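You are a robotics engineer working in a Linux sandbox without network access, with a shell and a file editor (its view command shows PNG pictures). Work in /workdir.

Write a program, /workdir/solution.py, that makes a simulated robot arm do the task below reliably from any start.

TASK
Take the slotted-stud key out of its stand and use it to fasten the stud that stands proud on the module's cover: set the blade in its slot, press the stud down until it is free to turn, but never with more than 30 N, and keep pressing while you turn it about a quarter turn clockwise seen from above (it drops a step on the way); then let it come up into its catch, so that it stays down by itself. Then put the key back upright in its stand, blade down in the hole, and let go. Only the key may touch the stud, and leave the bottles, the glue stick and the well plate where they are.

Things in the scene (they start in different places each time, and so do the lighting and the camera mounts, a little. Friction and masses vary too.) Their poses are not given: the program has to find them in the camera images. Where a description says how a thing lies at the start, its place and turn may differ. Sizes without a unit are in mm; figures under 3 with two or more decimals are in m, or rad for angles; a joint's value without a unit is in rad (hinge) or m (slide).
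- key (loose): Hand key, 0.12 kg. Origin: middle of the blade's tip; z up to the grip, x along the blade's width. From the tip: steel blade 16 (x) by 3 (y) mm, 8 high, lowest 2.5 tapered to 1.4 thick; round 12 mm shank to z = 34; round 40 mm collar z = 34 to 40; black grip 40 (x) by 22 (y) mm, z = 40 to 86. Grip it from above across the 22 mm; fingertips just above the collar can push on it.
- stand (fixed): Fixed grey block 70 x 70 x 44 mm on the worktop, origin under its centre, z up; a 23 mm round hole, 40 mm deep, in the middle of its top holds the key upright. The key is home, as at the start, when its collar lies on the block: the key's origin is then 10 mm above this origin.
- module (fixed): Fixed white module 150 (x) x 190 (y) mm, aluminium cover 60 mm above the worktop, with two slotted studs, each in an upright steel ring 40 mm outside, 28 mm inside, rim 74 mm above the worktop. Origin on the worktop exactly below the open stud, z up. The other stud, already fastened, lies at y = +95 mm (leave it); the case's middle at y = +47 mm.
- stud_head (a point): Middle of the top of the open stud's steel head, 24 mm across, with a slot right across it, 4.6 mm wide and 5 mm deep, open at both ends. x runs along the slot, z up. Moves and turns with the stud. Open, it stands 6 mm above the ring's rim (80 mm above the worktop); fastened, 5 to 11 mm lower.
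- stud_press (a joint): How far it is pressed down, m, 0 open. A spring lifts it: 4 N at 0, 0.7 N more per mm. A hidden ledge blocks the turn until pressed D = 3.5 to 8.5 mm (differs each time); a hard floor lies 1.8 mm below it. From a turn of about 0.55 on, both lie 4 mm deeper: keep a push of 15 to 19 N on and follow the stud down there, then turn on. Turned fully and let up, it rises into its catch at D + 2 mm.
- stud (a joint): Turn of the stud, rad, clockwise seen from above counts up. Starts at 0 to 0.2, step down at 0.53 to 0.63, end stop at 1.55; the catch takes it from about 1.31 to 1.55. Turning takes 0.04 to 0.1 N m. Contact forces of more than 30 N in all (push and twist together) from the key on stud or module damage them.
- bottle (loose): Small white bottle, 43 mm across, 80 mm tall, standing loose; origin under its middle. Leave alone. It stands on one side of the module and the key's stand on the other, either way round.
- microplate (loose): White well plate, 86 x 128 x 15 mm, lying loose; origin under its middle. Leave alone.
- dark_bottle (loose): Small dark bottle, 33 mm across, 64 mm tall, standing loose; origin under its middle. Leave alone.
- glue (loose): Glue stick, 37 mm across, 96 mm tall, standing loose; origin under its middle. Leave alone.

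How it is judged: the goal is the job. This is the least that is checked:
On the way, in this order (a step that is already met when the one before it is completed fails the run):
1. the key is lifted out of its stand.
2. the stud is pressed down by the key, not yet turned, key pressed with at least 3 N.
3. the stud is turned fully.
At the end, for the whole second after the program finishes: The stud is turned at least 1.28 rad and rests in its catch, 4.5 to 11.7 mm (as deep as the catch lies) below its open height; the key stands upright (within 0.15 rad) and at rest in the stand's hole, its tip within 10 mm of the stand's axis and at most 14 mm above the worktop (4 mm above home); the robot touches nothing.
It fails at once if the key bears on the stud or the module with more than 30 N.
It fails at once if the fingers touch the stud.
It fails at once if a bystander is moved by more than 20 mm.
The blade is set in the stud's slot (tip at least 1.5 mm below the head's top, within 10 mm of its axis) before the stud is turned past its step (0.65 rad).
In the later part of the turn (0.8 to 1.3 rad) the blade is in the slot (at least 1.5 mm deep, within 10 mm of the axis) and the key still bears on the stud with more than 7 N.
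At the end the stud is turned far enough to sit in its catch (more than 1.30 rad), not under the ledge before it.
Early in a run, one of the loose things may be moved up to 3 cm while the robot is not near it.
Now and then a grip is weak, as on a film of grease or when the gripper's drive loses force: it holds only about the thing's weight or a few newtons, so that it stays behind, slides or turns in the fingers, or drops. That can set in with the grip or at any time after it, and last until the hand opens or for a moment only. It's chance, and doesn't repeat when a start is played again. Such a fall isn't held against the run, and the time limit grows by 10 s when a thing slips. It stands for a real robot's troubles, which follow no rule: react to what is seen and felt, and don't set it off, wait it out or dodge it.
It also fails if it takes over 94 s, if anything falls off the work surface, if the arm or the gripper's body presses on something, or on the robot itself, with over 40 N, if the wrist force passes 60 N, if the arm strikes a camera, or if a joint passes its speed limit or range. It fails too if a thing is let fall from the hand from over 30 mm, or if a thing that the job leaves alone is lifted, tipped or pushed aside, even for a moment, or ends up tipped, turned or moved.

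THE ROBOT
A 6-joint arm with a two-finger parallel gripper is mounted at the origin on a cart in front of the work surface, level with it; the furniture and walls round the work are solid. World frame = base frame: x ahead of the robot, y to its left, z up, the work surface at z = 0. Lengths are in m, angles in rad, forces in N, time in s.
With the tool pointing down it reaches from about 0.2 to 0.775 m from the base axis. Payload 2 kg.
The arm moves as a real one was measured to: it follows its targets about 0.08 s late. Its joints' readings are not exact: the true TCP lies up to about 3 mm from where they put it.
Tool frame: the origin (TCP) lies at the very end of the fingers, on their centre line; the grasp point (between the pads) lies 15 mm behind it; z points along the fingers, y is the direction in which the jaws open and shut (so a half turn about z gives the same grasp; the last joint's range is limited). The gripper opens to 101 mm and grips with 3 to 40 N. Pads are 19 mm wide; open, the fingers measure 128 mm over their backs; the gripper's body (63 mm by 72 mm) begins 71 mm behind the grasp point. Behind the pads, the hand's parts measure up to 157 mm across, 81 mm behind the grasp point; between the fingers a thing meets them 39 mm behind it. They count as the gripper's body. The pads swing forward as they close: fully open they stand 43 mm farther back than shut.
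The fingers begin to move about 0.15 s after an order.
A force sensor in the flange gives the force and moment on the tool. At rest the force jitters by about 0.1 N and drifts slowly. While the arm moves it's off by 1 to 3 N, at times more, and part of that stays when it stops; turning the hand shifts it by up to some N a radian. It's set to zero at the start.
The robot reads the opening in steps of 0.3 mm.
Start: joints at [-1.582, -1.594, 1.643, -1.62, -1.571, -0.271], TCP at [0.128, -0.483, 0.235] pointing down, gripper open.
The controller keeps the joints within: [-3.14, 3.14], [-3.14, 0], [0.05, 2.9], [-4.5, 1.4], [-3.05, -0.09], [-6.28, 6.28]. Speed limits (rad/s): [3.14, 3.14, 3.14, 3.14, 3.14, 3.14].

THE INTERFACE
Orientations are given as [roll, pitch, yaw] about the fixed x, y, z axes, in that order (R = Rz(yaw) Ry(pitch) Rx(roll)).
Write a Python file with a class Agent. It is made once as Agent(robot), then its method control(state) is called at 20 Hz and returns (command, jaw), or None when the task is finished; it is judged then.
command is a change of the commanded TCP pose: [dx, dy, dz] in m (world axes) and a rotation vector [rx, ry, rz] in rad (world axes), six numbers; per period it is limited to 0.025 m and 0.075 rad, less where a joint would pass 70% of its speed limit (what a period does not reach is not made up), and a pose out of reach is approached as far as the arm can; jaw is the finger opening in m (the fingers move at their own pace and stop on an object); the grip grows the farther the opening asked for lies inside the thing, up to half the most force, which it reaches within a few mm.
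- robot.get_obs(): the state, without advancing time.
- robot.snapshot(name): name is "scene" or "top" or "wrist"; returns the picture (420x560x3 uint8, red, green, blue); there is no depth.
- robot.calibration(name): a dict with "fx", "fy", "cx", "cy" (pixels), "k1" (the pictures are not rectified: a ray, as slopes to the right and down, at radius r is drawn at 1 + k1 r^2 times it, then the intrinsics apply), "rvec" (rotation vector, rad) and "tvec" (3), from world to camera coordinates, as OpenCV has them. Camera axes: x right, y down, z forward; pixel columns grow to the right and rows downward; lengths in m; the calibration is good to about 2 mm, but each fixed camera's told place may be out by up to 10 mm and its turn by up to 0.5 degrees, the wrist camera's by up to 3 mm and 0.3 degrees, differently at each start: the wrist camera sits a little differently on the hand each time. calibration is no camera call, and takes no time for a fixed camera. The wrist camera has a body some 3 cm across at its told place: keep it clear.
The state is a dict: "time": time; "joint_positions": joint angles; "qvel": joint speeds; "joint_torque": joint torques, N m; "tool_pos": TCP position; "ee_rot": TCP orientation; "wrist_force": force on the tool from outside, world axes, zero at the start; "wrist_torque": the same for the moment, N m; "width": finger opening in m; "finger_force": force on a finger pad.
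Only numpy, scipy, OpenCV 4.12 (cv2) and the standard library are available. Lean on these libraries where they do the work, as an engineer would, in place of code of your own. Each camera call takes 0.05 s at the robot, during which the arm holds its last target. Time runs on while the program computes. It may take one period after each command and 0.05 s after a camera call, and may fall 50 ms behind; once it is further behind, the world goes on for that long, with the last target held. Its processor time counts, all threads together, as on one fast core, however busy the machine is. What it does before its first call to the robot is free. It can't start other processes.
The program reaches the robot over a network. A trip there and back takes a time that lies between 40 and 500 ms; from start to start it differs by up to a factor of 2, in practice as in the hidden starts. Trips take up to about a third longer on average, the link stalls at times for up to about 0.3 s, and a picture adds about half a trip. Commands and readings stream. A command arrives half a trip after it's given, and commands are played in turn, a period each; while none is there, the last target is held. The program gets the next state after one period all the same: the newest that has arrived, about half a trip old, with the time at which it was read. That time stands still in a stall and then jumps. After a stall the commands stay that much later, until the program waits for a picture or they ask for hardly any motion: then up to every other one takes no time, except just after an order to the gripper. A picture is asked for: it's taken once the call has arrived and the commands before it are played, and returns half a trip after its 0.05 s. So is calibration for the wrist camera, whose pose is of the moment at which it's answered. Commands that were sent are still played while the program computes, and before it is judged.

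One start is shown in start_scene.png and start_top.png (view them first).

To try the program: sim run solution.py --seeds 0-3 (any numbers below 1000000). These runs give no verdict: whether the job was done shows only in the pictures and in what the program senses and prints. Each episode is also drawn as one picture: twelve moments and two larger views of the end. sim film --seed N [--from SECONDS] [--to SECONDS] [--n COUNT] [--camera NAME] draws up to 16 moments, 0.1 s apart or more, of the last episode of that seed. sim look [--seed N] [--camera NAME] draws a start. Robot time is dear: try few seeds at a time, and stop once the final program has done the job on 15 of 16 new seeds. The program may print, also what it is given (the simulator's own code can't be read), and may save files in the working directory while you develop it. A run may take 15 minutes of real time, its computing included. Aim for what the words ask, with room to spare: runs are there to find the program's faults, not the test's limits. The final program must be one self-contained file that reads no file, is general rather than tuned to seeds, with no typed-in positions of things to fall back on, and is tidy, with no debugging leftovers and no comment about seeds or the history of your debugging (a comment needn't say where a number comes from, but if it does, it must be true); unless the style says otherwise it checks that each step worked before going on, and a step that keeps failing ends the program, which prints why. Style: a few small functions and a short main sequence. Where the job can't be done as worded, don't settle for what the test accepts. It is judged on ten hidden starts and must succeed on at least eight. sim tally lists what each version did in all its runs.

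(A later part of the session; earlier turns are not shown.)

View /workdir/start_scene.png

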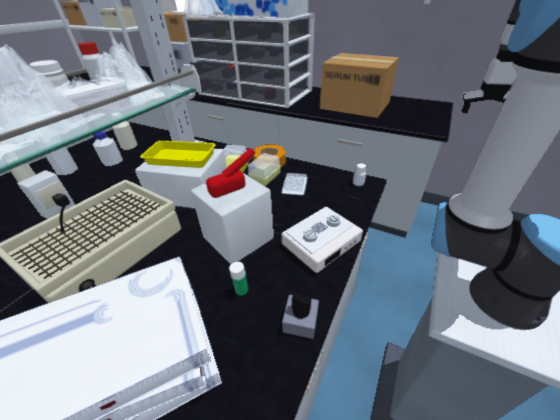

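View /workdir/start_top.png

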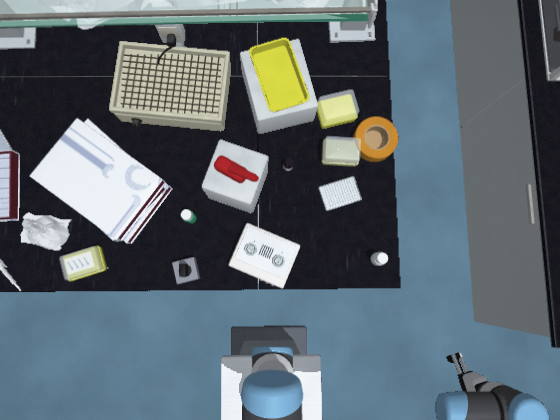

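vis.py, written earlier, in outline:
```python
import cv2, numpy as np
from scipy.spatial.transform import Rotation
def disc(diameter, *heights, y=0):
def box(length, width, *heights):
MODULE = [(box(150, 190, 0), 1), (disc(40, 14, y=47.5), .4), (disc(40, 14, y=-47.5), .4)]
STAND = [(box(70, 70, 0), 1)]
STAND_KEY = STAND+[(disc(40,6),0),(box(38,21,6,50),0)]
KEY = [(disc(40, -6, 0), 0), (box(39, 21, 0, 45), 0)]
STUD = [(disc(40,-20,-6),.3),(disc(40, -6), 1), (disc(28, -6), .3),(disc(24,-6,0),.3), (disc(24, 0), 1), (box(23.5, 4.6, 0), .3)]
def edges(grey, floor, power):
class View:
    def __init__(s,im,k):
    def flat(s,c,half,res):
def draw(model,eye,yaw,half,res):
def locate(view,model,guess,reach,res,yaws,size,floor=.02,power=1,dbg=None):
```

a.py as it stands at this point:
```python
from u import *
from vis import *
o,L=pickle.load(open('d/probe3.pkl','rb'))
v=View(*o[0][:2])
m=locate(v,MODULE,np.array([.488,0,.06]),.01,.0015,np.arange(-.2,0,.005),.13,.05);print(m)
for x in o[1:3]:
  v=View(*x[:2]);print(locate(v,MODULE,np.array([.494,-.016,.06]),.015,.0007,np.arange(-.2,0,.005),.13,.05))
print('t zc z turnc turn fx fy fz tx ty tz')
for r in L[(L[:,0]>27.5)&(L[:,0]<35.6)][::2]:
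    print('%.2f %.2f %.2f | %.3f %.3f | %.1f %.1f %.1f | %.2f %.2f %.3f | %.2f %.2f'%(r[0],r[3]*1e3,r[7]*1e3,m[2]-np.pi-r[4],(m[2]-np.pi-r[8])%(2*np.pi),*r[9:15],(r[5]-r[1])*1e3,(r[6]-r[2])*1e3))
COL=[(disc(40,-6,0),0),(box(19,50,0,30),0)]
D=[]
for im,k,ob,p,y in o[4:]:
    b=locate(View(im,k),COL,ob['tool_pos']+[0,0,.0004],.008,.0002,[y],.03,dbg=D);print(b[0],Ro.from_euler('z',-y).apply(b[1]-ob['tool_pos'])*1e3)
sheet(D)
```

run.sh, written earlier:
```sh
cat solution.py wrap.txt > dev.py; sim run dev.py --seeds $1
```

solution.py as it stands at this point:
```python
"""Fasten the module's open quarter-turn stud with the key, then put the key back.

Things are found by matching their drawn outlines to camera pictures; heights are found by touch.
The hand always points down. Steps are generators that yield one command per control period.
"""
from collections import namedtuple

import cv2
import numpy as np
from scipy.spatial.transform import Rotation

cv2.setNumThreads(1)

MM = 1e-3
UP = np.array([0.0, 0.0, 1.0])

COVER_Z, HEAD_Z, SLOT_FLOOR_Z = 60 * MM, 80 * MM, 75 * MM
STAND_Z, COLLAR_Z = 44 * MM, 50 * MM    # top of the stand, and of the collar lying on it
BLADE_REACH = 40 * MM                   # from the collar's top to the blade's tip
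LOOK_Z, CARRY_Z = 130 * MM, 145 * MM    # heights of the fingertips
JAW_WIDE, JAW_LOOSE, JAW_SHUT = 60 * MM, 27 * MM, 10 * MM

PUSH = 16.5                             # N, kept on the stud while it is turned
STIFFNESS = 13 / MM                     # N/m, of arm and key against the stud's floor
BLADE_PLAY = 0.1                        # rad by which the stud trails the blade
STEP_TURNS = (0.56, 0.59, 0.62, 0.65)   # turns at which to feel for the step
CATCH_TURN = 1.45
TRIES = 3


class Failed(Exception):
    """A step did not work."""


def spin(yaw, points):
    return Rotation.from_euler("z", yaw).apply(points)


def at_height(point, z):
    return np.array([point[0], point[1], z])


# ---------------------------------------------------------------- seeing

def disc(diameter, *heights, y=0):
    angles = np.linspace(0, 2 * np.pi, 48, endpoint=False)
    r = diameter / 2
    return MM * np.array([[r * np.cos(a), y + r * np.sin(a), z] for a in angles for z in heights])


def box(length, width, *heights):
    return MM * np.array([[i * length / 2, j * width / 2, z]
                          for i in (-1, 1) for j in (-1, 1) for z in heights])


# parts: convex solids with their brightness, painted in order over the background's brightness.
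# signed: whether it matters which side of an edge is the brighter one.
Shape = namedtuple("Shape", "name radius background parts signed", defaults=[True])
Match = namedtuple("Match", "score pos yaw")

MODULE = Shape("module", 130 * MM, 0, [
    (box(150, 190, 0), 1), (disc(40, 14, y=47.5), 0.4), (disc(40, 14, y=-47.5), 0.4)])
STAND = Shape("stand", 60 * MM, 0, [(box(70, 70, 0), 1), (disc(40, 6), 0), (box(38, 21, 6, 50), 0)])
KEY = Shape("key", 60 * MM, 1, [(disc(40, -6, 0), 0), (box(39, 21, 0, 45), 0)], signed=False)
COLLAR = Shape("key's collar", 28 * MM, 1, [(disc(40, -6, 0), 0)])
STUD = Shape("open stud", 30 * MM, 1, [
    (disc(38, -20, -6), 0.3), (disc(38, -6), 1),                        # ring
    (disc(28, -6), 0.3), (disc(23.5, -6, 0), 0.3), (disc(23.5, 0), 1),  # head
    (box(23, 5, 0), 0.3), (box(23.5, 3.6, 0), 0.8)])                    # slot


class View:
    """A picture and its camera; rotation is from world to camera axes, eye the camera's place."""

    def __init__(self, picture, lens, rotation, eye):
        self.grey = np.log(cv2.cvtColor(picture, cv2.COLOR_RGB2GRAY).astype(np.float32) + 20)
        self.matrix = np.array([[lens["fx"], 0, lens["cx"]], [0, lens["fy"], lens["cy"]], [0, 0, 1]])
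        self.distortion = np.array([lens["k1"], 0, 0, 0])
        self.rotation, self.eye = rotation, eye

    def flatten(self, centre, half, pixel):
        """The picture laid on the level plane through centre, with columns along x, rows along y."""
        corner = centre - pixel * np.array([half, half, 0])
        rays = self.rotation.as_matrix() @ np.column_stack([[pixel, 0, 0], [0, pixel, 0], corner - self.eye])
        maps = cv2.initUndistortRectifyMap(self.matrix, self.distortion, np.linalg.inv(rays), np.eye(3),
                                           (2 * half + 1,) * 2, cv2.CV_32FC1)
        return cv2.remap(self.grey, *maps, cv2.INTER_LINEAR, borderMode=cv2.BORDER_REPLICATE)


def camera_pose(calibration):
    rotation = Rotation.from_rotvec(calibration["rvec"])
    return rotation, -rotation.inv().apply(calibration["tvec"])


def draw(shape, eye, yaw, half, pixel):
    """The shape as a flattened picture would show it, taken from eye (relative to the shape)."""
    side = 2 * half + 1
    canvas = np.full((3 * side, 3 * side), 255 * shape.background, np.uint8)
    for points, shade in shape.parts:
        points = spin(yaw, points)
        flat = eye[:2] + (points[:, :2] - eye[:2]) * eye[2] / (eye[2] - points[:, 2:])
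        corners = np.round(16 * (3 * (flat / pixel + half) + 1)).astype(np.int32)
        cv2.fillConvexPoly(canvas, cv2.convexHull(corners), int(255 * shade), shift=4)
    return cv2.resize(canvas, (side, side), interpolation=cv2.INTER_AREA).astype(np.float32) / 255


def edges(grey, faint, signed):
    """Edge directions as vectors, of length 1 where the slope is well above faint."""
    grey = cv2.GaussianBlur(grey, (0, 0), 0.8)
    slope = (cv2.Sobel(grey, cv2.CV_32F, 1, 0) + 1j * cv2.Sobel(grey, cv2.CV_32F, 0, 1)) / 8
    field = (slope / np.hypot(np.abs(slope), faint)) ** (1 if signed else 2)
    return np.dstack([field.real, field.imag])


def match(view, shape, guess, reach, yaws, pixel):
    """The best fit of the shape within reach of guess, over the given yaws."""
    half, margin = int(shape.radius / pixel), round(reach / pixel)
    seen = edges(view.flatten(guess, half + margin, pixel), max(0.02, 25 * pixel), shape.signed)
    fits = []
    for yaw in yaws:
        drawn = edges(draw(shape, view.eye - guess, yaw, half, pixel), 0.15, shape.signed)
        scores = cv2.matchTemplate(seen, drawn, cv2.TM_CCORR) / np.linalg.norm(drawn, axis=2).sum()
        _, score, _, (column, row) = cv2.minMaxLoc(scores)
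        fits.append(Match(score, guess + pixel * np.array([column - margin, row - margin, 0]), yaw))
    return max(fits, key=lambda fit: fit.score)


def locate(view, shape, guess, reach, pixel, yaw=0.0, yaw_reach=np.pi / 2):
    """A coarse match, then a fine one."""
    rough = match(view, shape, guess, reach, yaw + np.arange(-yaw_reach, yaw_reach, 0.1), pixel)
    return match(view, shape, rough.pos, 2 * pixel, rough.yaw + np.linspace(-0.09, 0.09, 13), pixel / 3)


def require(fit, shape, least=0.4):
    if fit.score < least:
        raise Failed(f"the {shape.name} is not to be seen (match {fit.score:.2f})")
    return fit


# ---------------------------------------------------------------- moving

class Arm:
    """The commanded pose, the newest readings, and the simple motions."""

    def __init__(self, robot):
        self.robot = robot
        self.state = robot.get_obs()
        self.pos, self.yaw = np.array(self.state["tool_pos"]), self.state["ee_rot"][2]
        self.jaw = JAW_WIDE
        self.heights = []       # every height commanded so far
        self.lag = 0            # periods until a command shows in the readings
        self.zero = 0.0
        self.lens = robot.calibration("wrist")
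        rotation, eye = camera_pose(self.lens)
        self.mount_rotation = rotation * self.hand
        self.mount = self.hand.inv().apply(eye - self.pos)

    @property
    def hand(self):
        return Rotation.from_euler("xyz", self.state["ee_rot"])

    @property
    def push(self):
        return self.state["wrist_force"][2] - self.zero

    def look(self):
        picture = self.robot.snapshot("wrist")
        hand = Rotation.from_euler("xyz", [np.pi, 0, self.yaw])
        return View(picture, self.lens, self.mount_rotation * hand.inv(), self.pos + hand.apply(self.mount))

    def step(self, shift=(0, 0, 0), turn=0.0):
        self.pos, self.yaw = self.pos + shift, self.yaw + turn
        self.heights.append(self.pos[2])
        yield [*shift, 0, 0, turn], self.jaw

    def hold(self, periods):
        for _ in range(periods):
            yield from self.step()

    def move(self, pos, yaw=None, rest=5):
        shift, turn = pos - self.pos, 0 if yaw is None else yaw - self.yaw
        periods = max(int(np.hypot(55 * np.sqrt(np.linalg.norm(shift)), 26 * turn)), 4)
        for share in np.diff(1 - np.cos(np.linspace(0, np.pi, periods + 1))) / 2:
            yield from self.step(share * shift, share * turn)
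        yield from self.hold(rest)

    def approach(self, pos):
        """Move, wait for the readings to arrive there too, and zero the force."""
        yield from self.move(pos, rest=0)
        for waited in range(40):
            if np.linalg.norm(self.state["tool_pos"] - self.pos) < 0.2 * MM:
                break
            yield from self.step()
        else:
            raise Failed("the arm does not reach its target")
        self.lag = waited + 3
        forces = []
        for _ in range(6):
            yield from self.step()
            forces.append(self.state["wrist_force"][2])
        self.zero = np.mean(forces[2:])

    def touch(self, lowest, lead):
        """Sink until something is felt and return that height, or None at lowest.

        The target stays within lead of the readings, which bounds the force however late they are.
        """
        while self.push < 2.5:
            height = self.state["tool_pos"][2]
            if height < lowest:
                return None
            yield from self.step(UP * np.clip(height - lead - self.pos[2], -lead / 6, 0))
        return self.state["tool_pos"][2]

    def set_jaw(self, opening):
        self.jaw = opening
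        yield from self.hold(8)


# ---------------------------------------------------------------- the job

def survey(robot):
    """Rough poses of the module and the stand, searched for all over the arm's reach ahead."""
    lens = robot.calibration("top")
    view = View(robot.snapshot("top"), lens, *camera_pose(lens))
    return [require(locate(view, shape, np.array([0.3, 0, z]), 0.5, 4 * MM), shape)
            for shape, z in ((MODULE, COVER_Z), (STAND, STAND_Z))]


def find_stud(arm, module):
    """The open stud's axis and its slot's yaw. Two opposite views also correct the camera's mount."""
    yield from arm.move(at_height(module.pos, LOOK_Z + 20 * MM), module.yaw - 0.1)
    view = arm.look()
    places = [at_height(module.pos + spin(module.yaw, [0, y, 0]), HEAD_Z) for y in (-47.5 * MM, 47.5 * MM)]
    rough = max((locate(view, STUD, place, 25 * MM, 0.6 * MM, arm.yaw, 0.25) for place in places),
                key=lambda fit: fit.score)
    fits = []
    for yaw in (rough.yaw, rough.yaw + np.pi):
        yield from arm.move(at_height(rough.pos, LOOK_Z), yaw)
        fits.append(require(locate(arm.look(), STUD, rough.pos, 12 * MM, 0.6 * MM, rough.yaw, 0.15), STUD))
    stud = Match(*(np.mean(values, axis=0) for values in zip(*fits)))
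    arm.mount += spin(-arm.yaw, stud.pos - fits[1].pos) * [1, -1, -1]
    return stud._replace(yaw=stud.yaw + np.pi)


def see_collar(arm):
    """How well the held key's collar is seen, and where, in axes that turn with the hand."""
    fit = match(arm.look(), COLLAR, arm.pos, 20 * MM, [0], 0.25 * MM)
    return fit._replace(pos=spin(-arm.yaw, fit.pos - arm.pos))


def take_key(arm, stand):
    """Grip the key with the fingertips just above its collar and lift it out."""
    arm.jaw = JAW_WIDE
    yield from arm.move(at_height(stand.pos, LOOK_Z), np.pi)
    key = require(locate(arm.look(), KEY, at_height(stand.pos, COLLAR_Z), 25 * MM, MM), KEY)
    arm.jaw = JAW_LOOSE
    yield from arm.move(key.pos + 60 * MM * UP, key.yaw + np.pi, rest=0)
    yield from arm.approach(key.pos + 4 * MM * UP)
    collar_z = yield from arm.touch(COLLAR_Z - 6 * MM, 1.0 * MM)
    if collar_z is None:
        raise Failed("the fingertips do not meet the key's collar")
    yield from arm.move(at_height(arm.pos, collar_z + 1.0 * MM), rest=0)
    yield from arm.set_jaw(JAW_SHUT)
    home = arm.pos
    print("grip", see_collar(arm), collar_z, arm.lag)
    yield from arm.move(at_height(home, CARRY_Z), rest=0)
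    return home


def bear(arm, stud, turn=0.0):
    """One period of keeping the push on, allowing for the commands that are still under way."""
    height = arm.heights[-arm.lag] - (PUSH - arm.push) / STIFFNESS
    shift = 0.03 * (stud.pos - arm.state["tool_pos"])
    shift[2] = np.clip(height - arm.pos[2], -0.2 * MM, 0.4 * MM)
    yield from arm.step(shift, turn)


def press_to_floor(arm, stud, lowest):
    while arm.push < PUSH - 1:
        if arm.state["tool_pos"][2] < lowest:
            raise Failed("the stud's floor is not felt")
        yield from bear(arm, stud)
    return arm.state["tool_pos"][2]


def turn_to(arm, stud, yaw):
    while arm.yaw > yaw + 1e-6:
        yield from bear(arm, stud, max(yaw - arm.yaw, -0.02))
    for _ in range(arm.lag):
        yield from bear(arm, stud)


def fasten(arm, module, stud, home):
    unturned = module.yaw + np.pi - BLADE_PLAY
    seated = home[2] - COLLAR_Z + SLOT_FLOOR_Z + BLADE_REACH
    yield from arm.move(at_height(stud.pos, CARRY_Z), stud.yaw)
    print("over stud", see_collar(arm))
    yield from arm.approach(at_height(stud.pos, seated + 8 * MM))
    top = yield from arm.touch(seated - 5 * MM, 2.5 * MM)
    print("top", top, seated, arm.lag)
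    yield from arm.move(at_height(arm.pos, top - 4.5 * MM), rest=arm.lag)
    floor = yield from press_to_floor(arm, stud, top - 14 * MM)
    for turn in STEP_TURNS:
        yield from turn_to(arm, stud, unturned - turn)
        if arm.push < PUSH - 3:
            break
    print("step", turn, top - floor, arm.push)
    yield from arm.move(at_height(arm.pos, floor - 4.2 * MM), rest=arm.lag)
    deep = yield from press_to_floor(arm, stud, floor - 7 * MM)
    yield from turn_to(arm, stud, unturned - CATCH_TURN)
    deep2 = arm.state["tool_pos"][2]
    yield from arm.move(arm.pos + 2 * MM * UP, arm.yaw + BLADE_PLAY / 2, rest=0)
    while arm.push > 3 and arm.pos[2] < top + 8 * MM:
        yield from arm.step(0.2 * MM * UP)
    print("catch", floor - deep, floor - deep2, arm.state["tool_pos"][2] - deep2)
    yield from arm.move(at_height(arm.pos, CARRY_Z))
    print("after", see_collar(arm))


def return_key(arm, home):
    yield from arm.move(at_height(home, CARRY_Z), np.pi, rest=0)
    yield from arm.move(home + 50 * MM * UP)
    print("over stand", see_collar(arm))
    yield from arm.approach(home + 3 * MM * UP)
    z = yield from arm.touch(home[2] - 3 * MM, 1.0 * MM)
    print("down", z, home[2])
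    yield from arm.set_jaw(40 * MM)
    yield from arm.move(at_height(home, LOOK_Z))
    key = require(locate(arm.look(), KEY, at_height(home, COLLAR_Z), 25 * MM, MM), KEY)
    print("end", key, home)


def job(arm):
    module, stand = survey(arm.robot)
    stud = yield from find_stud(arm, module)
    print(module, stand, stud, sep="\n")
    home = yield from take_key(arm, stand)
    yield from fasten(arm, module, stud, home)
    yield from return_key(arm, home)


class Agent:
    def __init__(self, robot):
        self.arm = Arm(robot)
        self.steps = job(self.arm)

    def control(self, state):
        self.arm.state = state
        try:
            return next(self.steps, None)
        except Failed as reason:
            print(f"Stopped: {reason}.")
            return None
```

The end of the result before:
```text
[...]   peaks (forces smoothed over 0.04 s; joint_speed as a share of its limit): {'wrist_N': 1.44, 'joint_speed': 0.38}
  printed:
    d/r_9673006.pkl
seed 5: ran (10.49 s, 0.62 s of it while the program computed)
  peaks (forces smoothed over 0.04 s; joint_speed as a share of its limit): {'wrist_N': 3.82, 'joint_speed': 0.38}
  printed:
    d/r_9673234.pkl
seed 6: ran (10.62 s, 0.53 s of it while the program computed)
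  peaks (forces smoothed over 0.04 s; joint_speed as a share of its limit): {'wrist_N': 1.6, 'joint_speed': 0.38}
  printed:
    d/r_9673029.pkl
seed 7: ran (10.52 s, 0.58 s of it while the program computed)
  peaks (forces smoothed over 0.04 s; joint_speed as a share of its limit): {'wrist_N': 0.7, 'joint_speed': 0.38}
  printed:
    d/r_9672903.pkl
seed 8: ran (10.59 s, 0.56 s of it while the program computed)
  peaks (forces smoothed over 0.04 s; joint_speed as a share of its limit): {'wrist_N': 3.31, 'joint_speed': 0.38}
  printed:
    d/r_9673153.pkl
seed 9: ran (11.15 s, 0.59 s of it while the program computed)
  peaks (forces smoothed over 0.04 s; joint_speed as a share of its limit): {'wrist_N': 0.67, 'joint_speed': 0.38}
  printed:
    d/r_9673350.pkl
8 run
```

```bash
cd /workdir; mkdir -p d/look; mv d/r_* d/look/; cat > ev.py <<'E'
import glob,pickle,sys,os
from solution import *
from vis import sheet
np.set_printoptions(precision=4,suppress=True,linewidth=160)
def load(f):
    o,L=pickle.load(open(f,'rb'))
    return [View(p,l,Rotation.from_rotvec(r),e) for p,l,r,e,n in o],[L[min(x[4],len(L))-1] for x in o],L
def over(v,shape,fit,N=230,lines=True):
    px=2*shape.radius/N;h=N//2
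    f=cv2.cvtColor(cv2.normalize(np.exp(v.flatten(fit.pos,h,px)),None,0,255,cv2.NORM_MINMAX).astype('u1'),cv2.COLOR_GRAY2BGR)
    t=draw(shape,v.eye-fit.pos,fit.yaw,h,px)
    if lines: f[(cv2.Canny((t*255).astype('u1'),60,120)>0)&(np.indices(t.shape).sum(0)%3==0)]=(0,0,255)
    cv2.putText(f,'%.2f'%fit.score,(3,14),0,.5,(255,0,0),2);return f
if __name__=='__main__':
  D=[]
  for f in sorted(glob.glob('d/look/*'),key=os.path.getmtime):
    V,R,L=load(f)
    m=locate(V[0],MODULE,np.array([.3,0,.06]),.5,.004)
    P=[at_height(m.pos + spin(m.yaw, [0, y, 0]), HEAD_Z) for y in (-47.5 * MM, 47.5 * MM)]
    a=[locate(V[1],STUD,p,.025,.0006,m.yaw-.1,.25) for p in P]
    b=[locate(v,STUD,a[0].pos,.012,.0006,m.yaw-.1,.25) for v in V[2:4]]
    print(f,np.array([x.score for x in a+b]),np.array([m.yaw-x.yaw for x in a[:1]+b]),(b[0].pos-b[1].pos)[:2]*500,(b[0].pos-a[0].pos)[:2]*1000)
    D+=[over(v,STUD,x) for v,x in zip([V[1],V[1],V[2],V[3]],a+b)]
  sheet(D,8)
E
python ev.py
```

View /workdir/m.png

```text
d/look/r_9673079.pkl [0.4996 0.3743 0.4564 0.446 ] [0.235 0.195 0.195] [ 0.1 -0.2] [0.  0.2]
d/look/r_9673092.pkl [0.5056 0.556  0.5861 0.7056] [0.165 0.135 0.12 ] [-1.6  0.3] [0.  0.4]
d/look/r_9673234.pkl [0.8224 0.548  0.765  0.8175] [0.095 0.08  0.095] [ 2.5 -1.7] [ 0.  -0.2]
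d/look/r_9673006.pkl [0.7534 0.5477 0.7161 0.7241] [0.18  0.165 0.165] [ 1.3 -0.3] [-0.2 -0.2]
d/look/r_9673029.pkl [0.8297 0.5855 0.8297 0.7962] [0.18  0.18  0.165] [-0.5 -0.8] [0.  0.4]
d/look/r_9672903.pkl [0.7141 0.5413 0.7337 0.6895] [0.05  0.05  0.035] [0.  0.6] [-0.2  0.4]
d/look/r_9673153.pkl [0.8009 0.5534 0.7161 0.7403] [0.065 0.065 0.065] [-0.4  0.5] [0.2 0.2]
d/look/r_9673350.pkl [0.804  0.542  0.8103 0.7883] [0.135 0.135 0.135] [ 1.3 -0.9] [-0.4  0. ]
```

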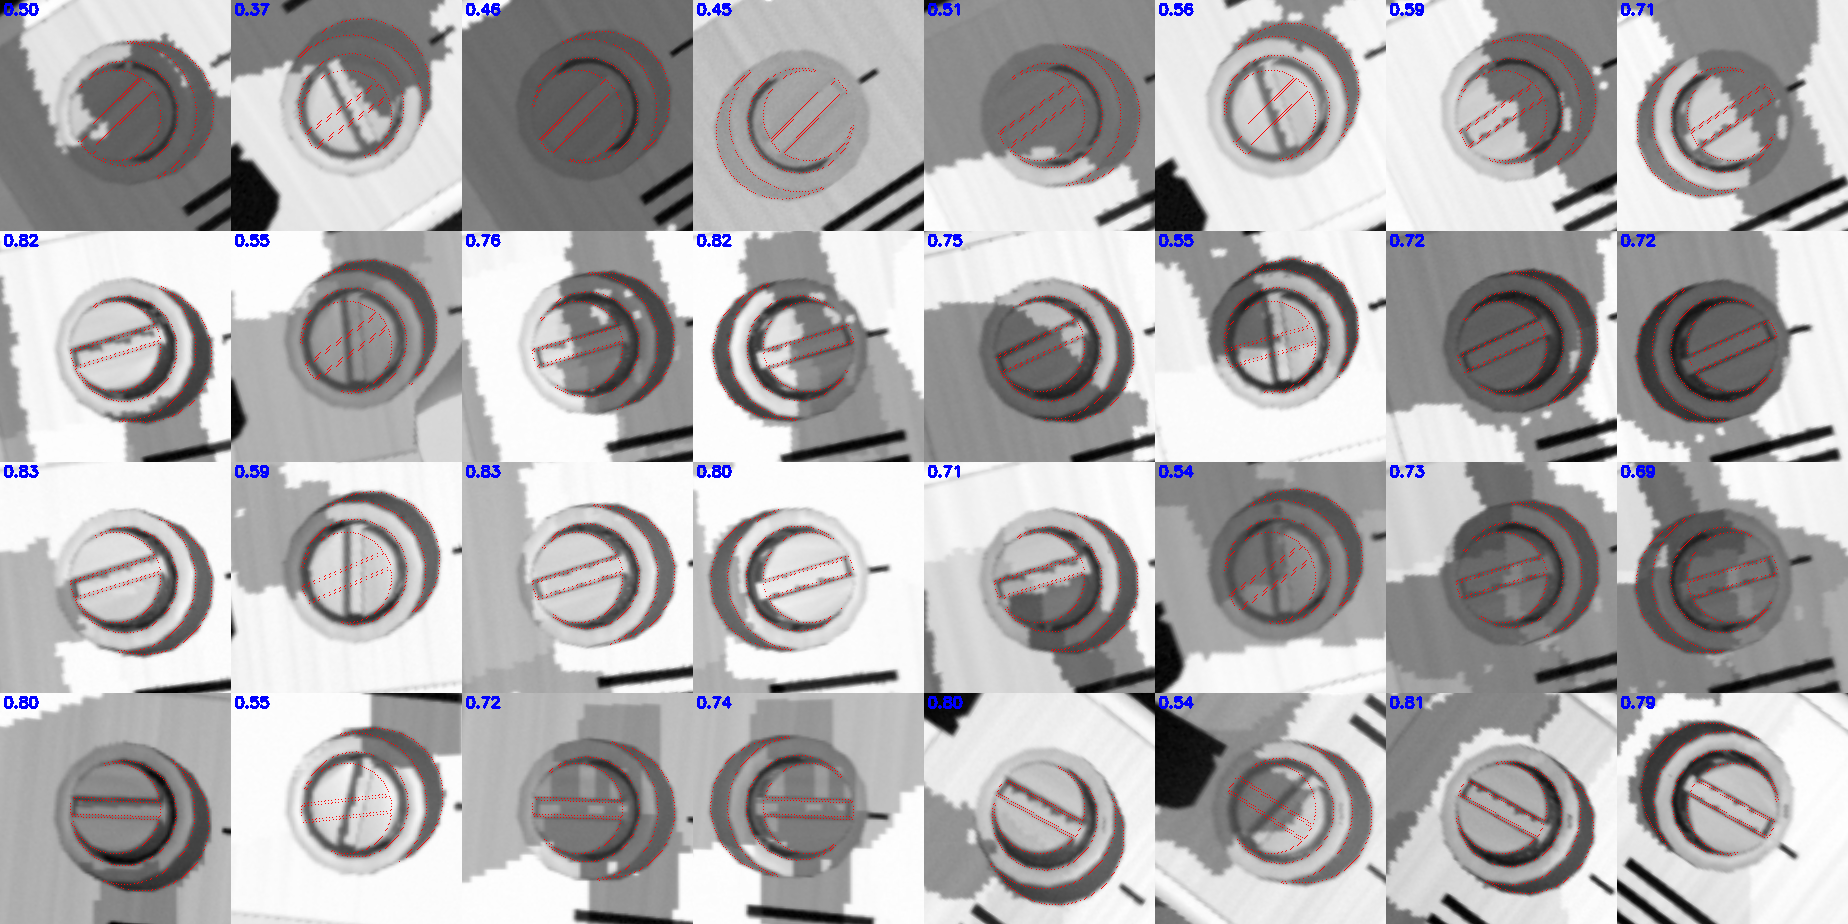

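```bash
cd /workdir; python - <<'E'
s=open('solution.py').read()
a=s.index('STUD = Shape');b=s.index('class View')
s=s[:a]+'''OPEN_STUD, SHUT_STUD = stud_shape("open stud", 0, box(23, 5, 0), box(23.5, 3.6, 0)), stud_shape("fastened stud", -7, box(5, 23, -7), box(3.6, 23.5, -7))
STUD=OPEN_STUD

'''+s[b:]
s=s.replace('''# parts: convex''','''def stud_shape(name, top, slot, floor):
    return Shape(name, 30 * MM, 1, [
        (disc(38, -20, -6), 0.3), (disc(38, -6), 1), (disc(28, -6), 0.3),
        (disc(23.5, -6, top), 0.3), (disc(23.5, top), 1), (slot, 0.3), (floor, 0.8)])


# parts: convex''').replace("max(0.02, 25 * pixel)","FAINT * pixel").replace("TRIES = 3","TRIES = 3\nFAINT = 25")
open('solution.py','w').write(s)
E
cat > a.py <<'E'
from ev import *
import solution
for fa in (50,25,12):
  solution.FAINT=fa;print(fa)
  for f in sorted(glob.glob('d/look/*'),key=os.path.getmtime):
    V,R,L=load(f)
    m=locate(V[0],MODULE,np.array([.3,0,.06]),.5,.004)
    P=[at_height(m.pos + spin(m.yaw, [0, y, 0]), HEAD_Z) for y in (-47.5 * MM, 47.5 * MM)]
    a=[locate(V[1],STUD,p,.025,.0006,m.yaw-.1,.25) for p in P]
    c=[locate(V[1],SHUT_STUD,p,.025,.0006,m.yaw+.1,.15) for p in P]
    b=[locate(v,STUD,a[0].pos,.012,.0006,m.yaw-.1,.25) for v in V[2:4]]
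    print('%.2f'%m.score,np.array([x.score for x in a+c+b]).round(2),'%.2f'%(a[0].score+c[1].score-a[1].score-c[0].score),np.array([m.yaw-x.yaw for x in a[:1]+b]),(b[0].pos-b[1].pos)[:2]*500,(b[0].pos+b[1].pos)[:2]*500)
E
python a.py
```

```text
50
0.87 [0.6  0.44 0.51 0.69 0.59 0.59] 0.34 [0.235 0.195 0.195] [ 0.1 -0.1] [ 571.0356 -107.9365]
0.84 [0.62 0.6  0.53 0.86 0.69 0.77] 0.35 [0.15  0.135 0.12 ] [-1.6  0.3] [532.667  -66.7262]
0.71 [0.87 0.58 0.67 0.9  0.81 0.85] 0.52 [0.095 0.08  0.08 ] [ 2.7 -1.8] [549.6261 -18.4123]
0.77 [0.83 0.57 0.64 0.89 0.79 0.8 ] 0.50 [0.18  0.165 0.165] [ 1.4 -0.3] [518.3151 -30.2545]
0.79 [0.87 0.62 0.58 0.92 0.85 0.83] 0.59 [0.195 0.195 0.18 ] [-0.4 -0.8] [522.8203 -60.0589]
0.77 [0.76 0.58 0.58 0.84 0.81 0.77] 0.43 [0.05  0.05  0.035] [0.  0.6] [531.6057 -10.3962]
0.80 [0.87 0.58 0.62 0.89 0.78 0.81] 0.56 [0.065 0.065 0.065] [-0.4  0.6] [482.6378 -57.0665]
0.80 [0.87 0.57 0.59 0.85 0.86 0.85] 0.55 [0.135 0.135 0.135] [ 1.3 -0.9] [479.96    79.0534]
25
0.93 [0.67 0.49 0.55 0.76 0.69 0.68] 0.39 [0.235 0.195 0.195] [ 0.1 -0.1] [ 571.0356 -107.9365]
0.91 [0.71 0.62 0.58 0.89 0.76 0.81] 0.39 [0.15  0.135 0.12 ] [-1.6  0.3] [532.667  -66.7262]
0.77 [0.89 0.6  0.7  0.93 0.83 0.86] 0.52 [0.095 0.08  0.08 ] [ 2.7 -1.8] [549.6261 -18.4123]
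0.84 [0.86 0.59 0.67 0.91 0.82 0.84] 0.52 [0.18  0.165 0.165] [ 1.4 -0.3] [518.3817 -30.2545]
0.86 [0.89 0.64 0.6  0.94 0.87 0.85] 0.59 [0.18  0.18  0.165] [-0.5 -0.8] [522.8786 -60.1819]
0.82 [0.77 0.6  0.6  0.87 0.84 0.8 ] 0.45 [0.05  0.05  0.035] [0.1 0.6] [531.7057 -10.3962]
0.85 [0.91 0.6  0.64 0.91 0.81 0.83] 0.58 [0.065 0.05  0.065] [-0.4  0.5] [482.7044 -57.0998]
0.86 [0.9  0.59 0.62 0.88 0.88 0.87] 0.57 [0.135 0.135 0.135] [ 1.4 -0.8] [480.06    79.1534]
12
0.97 [0.71 0.51 0.58 0.79 0.74 0.74] 0.41 [0.235 0.235 0.195] [ 0.1 -0.1] [ 571.0356 -107.9365]
0.95 [0.77 0.64 0.61 0.91 0.8  0.82] 0.42 [0.165 0.135 0.12 ] [-1.6  0.3] [532.667  -66.7262]
0.81 [0.9  0.61 0.71 0.93 0.84 0.87] 0.51 [0.095 0.08  0.08 ] [ 2.7 -1.8] [549.6261 -18.4123]
0.89 [0.88 0.6  0.68 0.92 0.83 0.85] 0.52 [0.18  0.165 0.165] [ 1.6 -0.5] [518.3817 -30.2545]
0.92 [0.9  0.65 0.61 0.95 0.87 0.85] 0.59 [0.18  0.18  0.165] [-0.5 -0.8] [522.8786 -60.1819]
0.84 [0.78 0.61 0.61 0.89 0.85 0.82] 0.44 [0.05  0.05  0.035] [0.1 0.6] [531.7057 -10.3962]
0.90 [0.92 0.61 0.65 0.92 0.82 0.84] 0.58 [0.065 0.05  0.065] [-0.4  0.5] [482.7044 -57.0998]
0.90 [0.91 0.6  0.63 0.89 0.88 0.88] 0.57 [0.135 0.135 0.135] [ 1.4 -0.8] [480.06    79.1534]
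```

```bash
cd /workdir; python - <<'E'
s=open('solution.py').read()
head='''"""Fasten the module's open quarter-turn stud with the key, then put the key back.

Things are found by matching their drawn outlines to camera pictures; heights are found by touch.
The hand always points down. Steps are generators that yield one command per control period.
"""
from collections import namedtuple

import cv2
import numpy as np
from scipy.spatial.transform import Rotation

cv2.setNumThreads(1)

MM = 1e-3
UP = np.array([0.0, 0.0, 1.0])

COVER_Z, HEAD_Z, SLOT_FLOOR_Z = 60 * MM, 80 * MM, 75 * MM
STAND_Z, COLLAR_Z = 44 * MM, 50 * MM    # top of the stand, and of the collar lying on it
HOME_TIP_Z = 10 * MM                    # the blade's tip with the key in its stand
LOOK_Z, CARRY_Z = 130 * MM, 160 * MM    # heights of the fingertips
JAW_WIDE, JAW_LOOSE, JAW_SHUT = 60 * MM, 27 * MM, 10 * MM

PUSH = 16.5                             # N, kept on the stud while it is turned
MOST_TWIST = 0.25                       # N m; more means that the stud is blocked
STIFFNESS = 13 / MM                     # N/m, of arm and key against the stud's floor
LEAD = 1.5 * MM                         # how far the target may run ahead when feeling for contact
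BLADE_PLAY = 0.1                        # rad by which the stud trails the blade
STEP_TURNS = (0.56, 0.59, 0.62, 0.65)   # turns at which to feel for the step
CATCH_TURNS = (1.45, 1.49, 1.53)        # turns at which to try the catch
TRIES = 3


'''
s=head+s[s.index('class Failed'):]
a=s.index('def stud_shape');b=s.index('# parts: convex')
s=s[:a]+s[b:]
a=s.index('OPEN_STUD, SHUT');b=s.index('class View')
s=s[:a]+'''RING = [(disc(38, -20, -6), 0.3), (disc(38, -6), 1), (disc(28, -6), 0.3)]
OPEN_STUD = Shape("open stud", 30 * MM, 1, RING + [
    (disc(23.5, -6, 0), 0.3), (disc(23.5, 0), 1), (box(23, 5, 0), 0.3), (box(23.5, 3.6, 0), 0.8)])
SHUT_STUD = Shape("fastened stud", 30 * MM, 1, RING + [
    (disc(23.5, -7), 1), (box(5, 23, -7), 0.3), (box(3.6, 23.5, -7), 0.8)])


'''+s[b:]
s=s.replace("FAINT * pixel","30 * pixel")
s=s[:s.index('def locate')]+'''def locate(view, shape, guess, reach, pixel, yaw=0.0, yaw_reach=np.pi / 2, least=0.5):
    """A coarse match, then a fine one, which has to score at least least."""
    rough = match(view, shape, guess, reach, yaw + np.arange(-yaw_reach, yaw_reach, 0.1), pixel)
    fit = match(view, shape, rough.pos, 2 * pixel, rough.yaw + np.linspace(-0.09, 0.09, 13), pixel / 3)
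    if fit.score < least:
        raise Failed(f"the {shape.name} is not to be seen (match {fit.score:.2f})")
    return fit


# ---------------------------------------------------------------- moving

class Arm:
    """The commanded pose, the newest readings, and the simple motions."""

    def __init__(self, robot):
        self.robot = robot
        self.state = robot.get_obs()
        self.pos, self.yaw = np.array(self.state["tool_pos"]), self.state["ee_rot"][2]
        self.jaw = JAW_WIDE
        self.heights = []           # every height commanded so far
        self.lag = 0                # periods until a command surely shows in the readings
        self.zero = np.zeros(2)     # upward force and twist as read without contact
        self.collar = None          # where the collar of a well-held key is seen, in the hand's axes
        self.lens = robot.calibration("wrist")
        rotation, eye = camera_pose(self.lens)
        self.mount_rotation = rotation * self.hand
        self.mount = self.hand.inv().apply(eye - self.pos)

    @property
    def hand(self):
        return Rotation.from_euler("xyz", [np.pi, 0, self.yaw])

    @property
    def height(self):
        return self.state["tool_pos"][2]

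    @property
    def load(self):
        return np.array([self.state["wrist_force"][2], self.state["wrist_torque"][2]]) - self.zero

    @property
    def push(self):
        return self.load[0]

    @property
    def squeezing(self):
        return self.state["finger_force"] > 10

    def look(self):
        return View(self.robot.snapshot("wrist"), self.lens,
                    self.mount_rotation * self.hand.inv(), self.pos + self.hand.apply(self.mount))

    def step(self, shift=(0, 0, 0), turn=0.0):
        self.pos, self.yaw = self.pos + shift, self.yaw + turn
        self.heights.append(self.pos[2])
        yield [*shift, 0, 0, turn], self.jaw

    def hold(self, periods):
        for _ in range(periods):
            yield from self.step()

    def move(self, pos, yaw=None, rest=5):
        """A smooth move, slow enough that the controller's limits cut nothing off."""
        shift, turn = pos - self.pos, 0 if yaw is None else yaw - self.yaw
        periods = max(int(np.hypot(55 * np.sqrt(np.linalg.norm(shift)), 26 * turn)), 4)
        for share in np.diff(1 - np.cos(np.linspace(0, np.pi, periods + 1))) / 2:
            yield from self.step(share * shift, share * turn)
        yield from self.hold(rest)

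    def approach(self, pos):
        """Move, time how long the readings take to arrive there too, and zero the force."""
        yield from self.move(pos, rest=0)
        for waited in range(40):
            if np.linalg.norm(self.state["tool_pos"] - self.pos) < 0.2 * MM:
                break
            yield from self.step()
        else:
            raise Failed("the arm does not reach its target")
        self.lag = waited + 3
        loads = []
        for _ in range(6):
            yield from self.step()
            loads.append(self.load)
        self.zero = self.zero + np.mean(loads[2:], axis=0)

    def touch(self, expected):
        """Sink until something is felt, and return that height. Late readings slow the sinking."""
        while self.push < 2.5:
            if self.height < expected - 6 * MM:
                raise Failed("nothing is felt where there should be contact")
            yield from self.step(UP * np.clip(self.height - LEAD - self.pos[2], -LEAD / 6, 0))
        return self.height

    def set_jaw(self, opening):
        self.jaw = opening
        yield from self.hold(8 + self.lag)


# ---------------------------------------------------------------- finding things

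def survey(robot):
    """Rough poses of the module and the stand, searched for all over the arm's reach ahead."""
    lens = robot.calibration("top")
    view = View(robot.snapshot("top"), lens, *camera_pose(lens))
    return [locate(view, shape, np.array([0.3, 0, z]), 0.5, 4 * MM)
            for shape, z in ((MODULE, COVER_Z), (STAND, STAND_Z))]


def pick_open_stud(view, module):
    """The one of the two studs that looks more open and less fastened."""
    choices = []
    for y in (-47.5 * MM, 47.5 * MM):
        place = at_height(module.pos + spin(module.yaw, [0, y, 0]), HEAD_Z)
        as_open = locate(view, OPEN_STUD, place, 25 * MM, 0.6 * MM, module.yaw - 0.1, 0.15, least=0)
        as_shut = locate(view, SHUT_STUD, place, 25 * MM, 0.6 * MM, module.yaw + 0.1, 0.15, least=0)
        choices.append(as_open._replace(score=as_open.score - as_shut.score))
    return max(choices, key=lambda fit: fit.score)


def find_stud(arm, module):
    """The open stud's axis, and the hand's yaw for its slot with the camera on the robot's side.

    The error of the camera's mount cancels between two opposite views, and is corrected from them.
    """
    yield from arm.move(at_height(module.pos, CARRY_Z), module.yaw)
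    rough = pick_open_stud(arm.look(), module)
    fits = []
    for yaw in (rough.yaw, rough.yaw + np.pi):
        yield from arm.move(at_height(rough.pos, LOOK_Z), yaw)
        fits.append(locate(arm.look(), OPEN_STUD, rough.pos, 12 * MM, 0.6 * MM, rough.yaw, 0.1))
    score, pos, yaw = (np.mean(values, axis=0) for values in zip(*fits))
    arm.mount += arm.hand.inv().apply(pos - fits[1].pos)
    return Match(score, pos, yaw + np.pi)


def find_key(arm, stand):
    arm.jaw = JAW_WIDE
    yield from arm.move(at_height(stand.pos, LOOK_Z), np.pi)
    return locate(arm.look(), KEY, at_height(stand.pos, COLLAR_Z), 25 * MM, MM, least=0.4)


# ---------------------------------------------------------------- handling the key

def see_collar(arm):
    fit = match(arm.look(), COLLAR, arm.pos, 8 * MM, [0], 0.25 * MM)
    return arm.hand.inv().apply(fit.pos - arm.pos)


def held_well(arm):
    """Whether the key is still squeezed, and lies in the fingers as it was gripped."""
    moved = np.linalg.norm(see_collar(arm) - arm.collar)
    print("held", arm.state["time"], moved, arm.state["width"], arm.state["finger_force"])
    if arm.state["width"] < 18 * MM:
        raise Failed("the key has fallen out of the hand")
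    return arm.squeezing and moved < 1.3 * MM


def grip(arm, expected):
    """With loose fingers round the standing key, feel for its collar and grip just above it."""
    yield from arm.approach(arm.pos + 2 * MM * UP)
    collar_z = yield from arm.touch(expected)
    yield from arm.move(at_height(arm.pos, collar_z + MM))
    if arm.collar is not None:
        yield from arm.move(arm.pos + arm.hand.apply((see_collar(arm) - arm.collar) * [1, 0, 0]))
    yield from arm.set_jaw(JAW_SHUT)
    if not 18 * MM < arm.state["width"] < 25 * MM:
        raise Failed("the fingers have not closed on the key's grip")
    arm.collar = see_collar(arm)


def regrip(arm, expected):
    print("The key has slipped: gripping it anew.")
    yield from arm.set_jaw(JAW_LOOSE)
    yield from grip(arm, expected)


def take_key(arm, stand):
    """Grip the key in its stand, and return the hand's position there."""
    key = yield from find_key(arm, stand)
    arm.jaw = JAW_LOOSE
    yield from arm.move(key.pos + 60 * MM * UP, key.yaw + np.pi, rest=0)
    yield from arm.move(key.pos + 3 * MM * UP, rest=0)
    yield from grip(arm, COLLAR_Z)
    return arm.pos


def lift(arm, resting):
    """Lift the key a little from the hand height resting, and all the way once it comes along."""
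    for _ in range(TRIES):
        yield from arm.move(at_height(arm.pos, resting + 5 * MM))
        if held_well(arm):
            yield from arm.move(at_height(arm.pos, CARRY_Z), rest=0)
            return
        yield from arm.touch(resting)
        yield from regrip(arm, resting)
        resting = arm.pos[2]
    raise Failed("the key keeps slipping when it is lifted")


def seat(arm, place, yaw, rim_z):
    """Lower the blade past rim_z into its slot or hole; return where the hand then is, near place."""
    for aside in (0, 1.5 * MM, -1.5 * MM):
        spot = place + spin(yaw, [0, aside, 0])
        yield from arm.move(at_height(spot, CARRY_Z), yaw, rest=0)
        yield from arm.move(at_height(spot, rim_z + 80 * MM))
        firm = held_well(arm)
        yield from arm.approach(spot + 7 * MM * UP if firm else arm.pos - 2 * MM * UP)
        height = yield from arm.touch(place[2])
        if not (firm and arm.squeezing):
            yield from regrip(arm, place[2])
            height = arm.pos[2]
        print("seat", height - place[2], arm.lag)
        if height < place[2] + 2.5 * MM:
            return at_height(spot, height)
        print("The blade has not gone in: trying again.")
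        yield from lift(arm, height)
    raise Failed("the blade does not go in")


def release_key(arm, stand, home):
    yield from arm.set_jaw(40 * MM)
    key = yield from find_key(arm, stand)
    print("end", key, home)
    if np.linalg.norm((key.pos - home)[:2]) > 7 * MM:
        raise Failed("the key does not stand in the stand's hole")


# ---------------------------------------------------------------- working the stud

def bear(arm, axis, rise, turn=0.0):
    """One period on the stud. The arm gives way sideways under load, so steer it back to the axis."""
    if abs(arm.load[1]) > MOST_TWIST:
        raise Failed("the stud is blocked")
    yield from arm.step(at_height(0.03 * (axis - arm.state["tool_pos"]), rise), turn)


def press_to_floor(arm, seated):
    """Press until the push is on, never farther than the push allows if the floor lay right here."""
    while arm.push < PUSH - 1:
        if arm.height < seated[2] - 18 * MM:
            raise Failed("the stud's floor is not felt")
        allowed = arm.heights[-arm.lag] - (PUSH + 1.5 - arm.push) / STIFFNESS
        yield from bear(arm, seated, np.clip(allowed - arm.pos[2], -0.2 * MM, 0))
    return arm.height


def turn_to(arm, seated, yaw):
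    """Turn clockwise with the push kept on, closing the fingers anew if they lose their force."""
    for _ in range(TRIES):
        resting = 0
        while arm.squeezing and resting < arm.lag:
            turn = max(yaw - arm.yaw, -0.02)
            resting += turn > -1e-6
            yield from bear(arm, seated, 0.5 * (arm.push - PUSH) / STIFFNESS / arm.lag, turn)
        if arm.squeezing:
            return (yield from press_to_floor(arm, seated))
        print("The grip has gone weak: closing the fingers anew.")
        yield from arm.set_jaw(JAW_LOOSE)
        yield from arm.set_jaw(JAW_SHUT)
        yield from press_to_floor(arm, seated)
    raise Failed("the grip stays too weak to turn the stud")


def let_up(arm, seated):
    """Take the twist off, and rise with the stud until it stays behind; return that height."""
    yield from arm.move(arm.pos + MM * UP, arm.yaw + BLADE_PLAY / 2, rest=0)
    while arm.push > 3 and arm.height < seated[2]:
        yield from bear(arm, seated, 0.2 * MM)
    return arm.height


def fasten(arm, module, seated):
    """Press, turn, follow the step, turn on and let up; return the hand's height in the catch."""
    unturned = module.yaw + np.pi - BLADE_PLAY
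    floor = yield from press_to_floor(arm, seated)
    for turn in STEP_TURNS:
        deep = yield from turn_to(arm, seated, unturned - turn)
        if floor - deep > 2.8 * MM:
            break
    else:
        raise Failed("the stud does not drop its step")
    print("step", turn, seated[2] - floor, floor - deep)
    for turn in CATCH_TURNS:
        yield from press_to_floor(arm, seated)
        deep = yield from turn_to(arm, seated, unturned - turn)
        caught = yield from let_up(arm, seated)
        print("catch", turn, caught - deep, seated[2] - caught)
        if deep + 3.5 * MM < caught < seated[2] - 3.5 * MM:
            return caught
    raise Failed("the stud does not come up into its catch")


def job(arm):
    module, stand = survey(arm.robot)
    stud = yield from find_stud(arm, module)
    home = yield from take_key(arm, stand)
    yield from lift(arm, home[2])
    in_slot = at_height(stud.pos, home[2] - HOME_TIP_Z + SLOT_FLOOR_Z)
    seated = yield from seat(arm, in_slot, stud.yaw, HEAD_Z)
    caught = yield from fasten(arm, module, seated)
    yield from lift(arm, caught)
    yield from seat(arm, home, np.pi, STAND_Z)
    yield from release_key(arm, stand, home)
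    print("Done: the stud is in its catch and the key is back in its stand.")


'''+s[s.index('class Agent'):]
open('solution.py','w').write(s)
E
sed -i 's/,a.zero\])/,a.zero[0]])/; s/int(abs(s.arm.mount\[0\])\*1e8)/int(_tm.time()*1000%1e8)/' wrap.txt; sh run.sh 0,3,5,9 | grep -v drawn
```

```text
seed 0: ran (47.32 s, 1.52 s of it while the program computed)
  peaks (forces smoothed over 0.04 s; joint_speed as a share of its limit): {'wrist_N': 15.18, 'joint_speed': 0.42}
  printed:
    d/r_20936117.pkl
    held 17.3417 0.00035355339059327414 0.021584000000000002 17.561275362968445
    held 20.2083 0.00047525859027327215 0.021584000000000002 17.582789361476898
    seat 3.420144289610627e-05 8
    step 0.56 0.008098954662436111 0.003937073226176355
    catch 1.45 0.004732824346553685 0.007373425111495788
    held 36.625 0.00024805729367671537 0.021584000000000002 17.935935258865356
    held 41.0167 0.00011020738866425212 0.021584000000000002 17.973076701164246
    seat 0.00012059577207489125 8
    end Match(score=0.8067823648452759, pos=array([ 0.4243, -0.3163,  0.05  ]), yaw=np.float64(-0.015796326794895135)) [ 0.4247 -0.3163  0.0495]
    Done: the stud is in its catch and the key is back in its stand.
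seed 3: ran (47.78 s, 1.56 s of it while the program computed)
  peaks (forces smoothed over 0.04 s; joint_speed as a share of its limit): {'wrist_N': 15.18, 'joint_speed': 0.38}
  printed:
    d/r_20936093.pkl
    held 17.5167 0.001030776406404416 0.021584000000000002 21.683872640132904
    held 20.575 0.0011673989350373943 0.021584000000000002 21.692972481250763
    seat 0.002462449471860542 9
    step 0.56 0.007601944814094652 0.003885501948249062
    catch 1.45 0.0046346938182735276 0.006944511704528256
    held 37.15 0.001030776406404416 0.021584000000000002 21.7629736661911
    held 41.7083 0.000997290303031204 0.021584000000000002 21.763178408145905
    seat 0.002448829612553785 9
    end Match(score=0.8092784285545349, pos=array([0.512 , 0.2093, 0.05  ]), yaw=np.float64(-0.015796326794895135)) [0.512  0.2093 0.0497]
    Done: the stud is in its catch and the key is back in its stand.
seed 5: ran (64.08 s, 1.52 s of it while the program computed)
  peaks (forces smoothed over 0.04 s; joint_speed as a share of its limit): {'wrist_N': 22.01, 'joint_speed': 0.42}
  printed:
    d/r_20936151.pkl
    held 16.8833 0.0 0.021584000000000002 18.255798518657684
    held 19.9083 0.0005417960158419677 0.021584000000000002 18.252498507499695
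    seat -0.0005271838415446678 8
    step 0.56 0.008916840606014567 0.003952625280479599
    catch 1.45 0.004703599857893592 0.008239886559376824
    held 37.0917 0.0006085064245520342 0.021584000000000002 18.28586608171463
    held 41.5 0.011616089517698377 0.021584000000000002 18.3055517077446
    The key has slipped: gripping it anew.
    seat 6.032269831134085e-05 7
    end Match(score=0.7767442464828491, pos=array([ 0.5053, -0.3657,  0.05  ]), yaw=np.float64(0.004203673205104758)) [ 0.5053 -0.3653  0.0501]
    Done: the stud is in its catch and the key is back in its stand.
seed 9: ran (47.18 s, 1.51 s of it while the program computed)
  peaks (forces smoothed over 0.04 s; joint_speed as a share of its limit): {'wrist_N': 15.15, 'joint_speed': 0.38}
  printed:
    d/r_20936085.pkl
    held 17.6 0.0002500000000000002 0.021584000000000002 17.879704535007477
    held 20.7333 0.0007475728098757072 0.021584000000000002 17.857183814048767
    seat -0.0005113733702786921 10
    step 0.56 0.006179797218961003 0.003873765981077096
    catch 1.45 0.004674242140698143 0.005484067563493428
    held 37.3667 0.0004288010199793225 0.021584000000000002 17.646363079547882
    held 40.7333 0.0007353138374295685 0.021584000000000002 17.6418998837471
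    seat 0.00011458314295397648 9
    end Match(score=0.7502516508102417, pos=array([ 0.5037, -0.2483,  0.05  ]), yaw=np.float64(-0.055796326794895226)) [ 0.5037 -0.2487  0.0497]
    Done: the stud is in its catch and the key is back in its stand.
4 run
```

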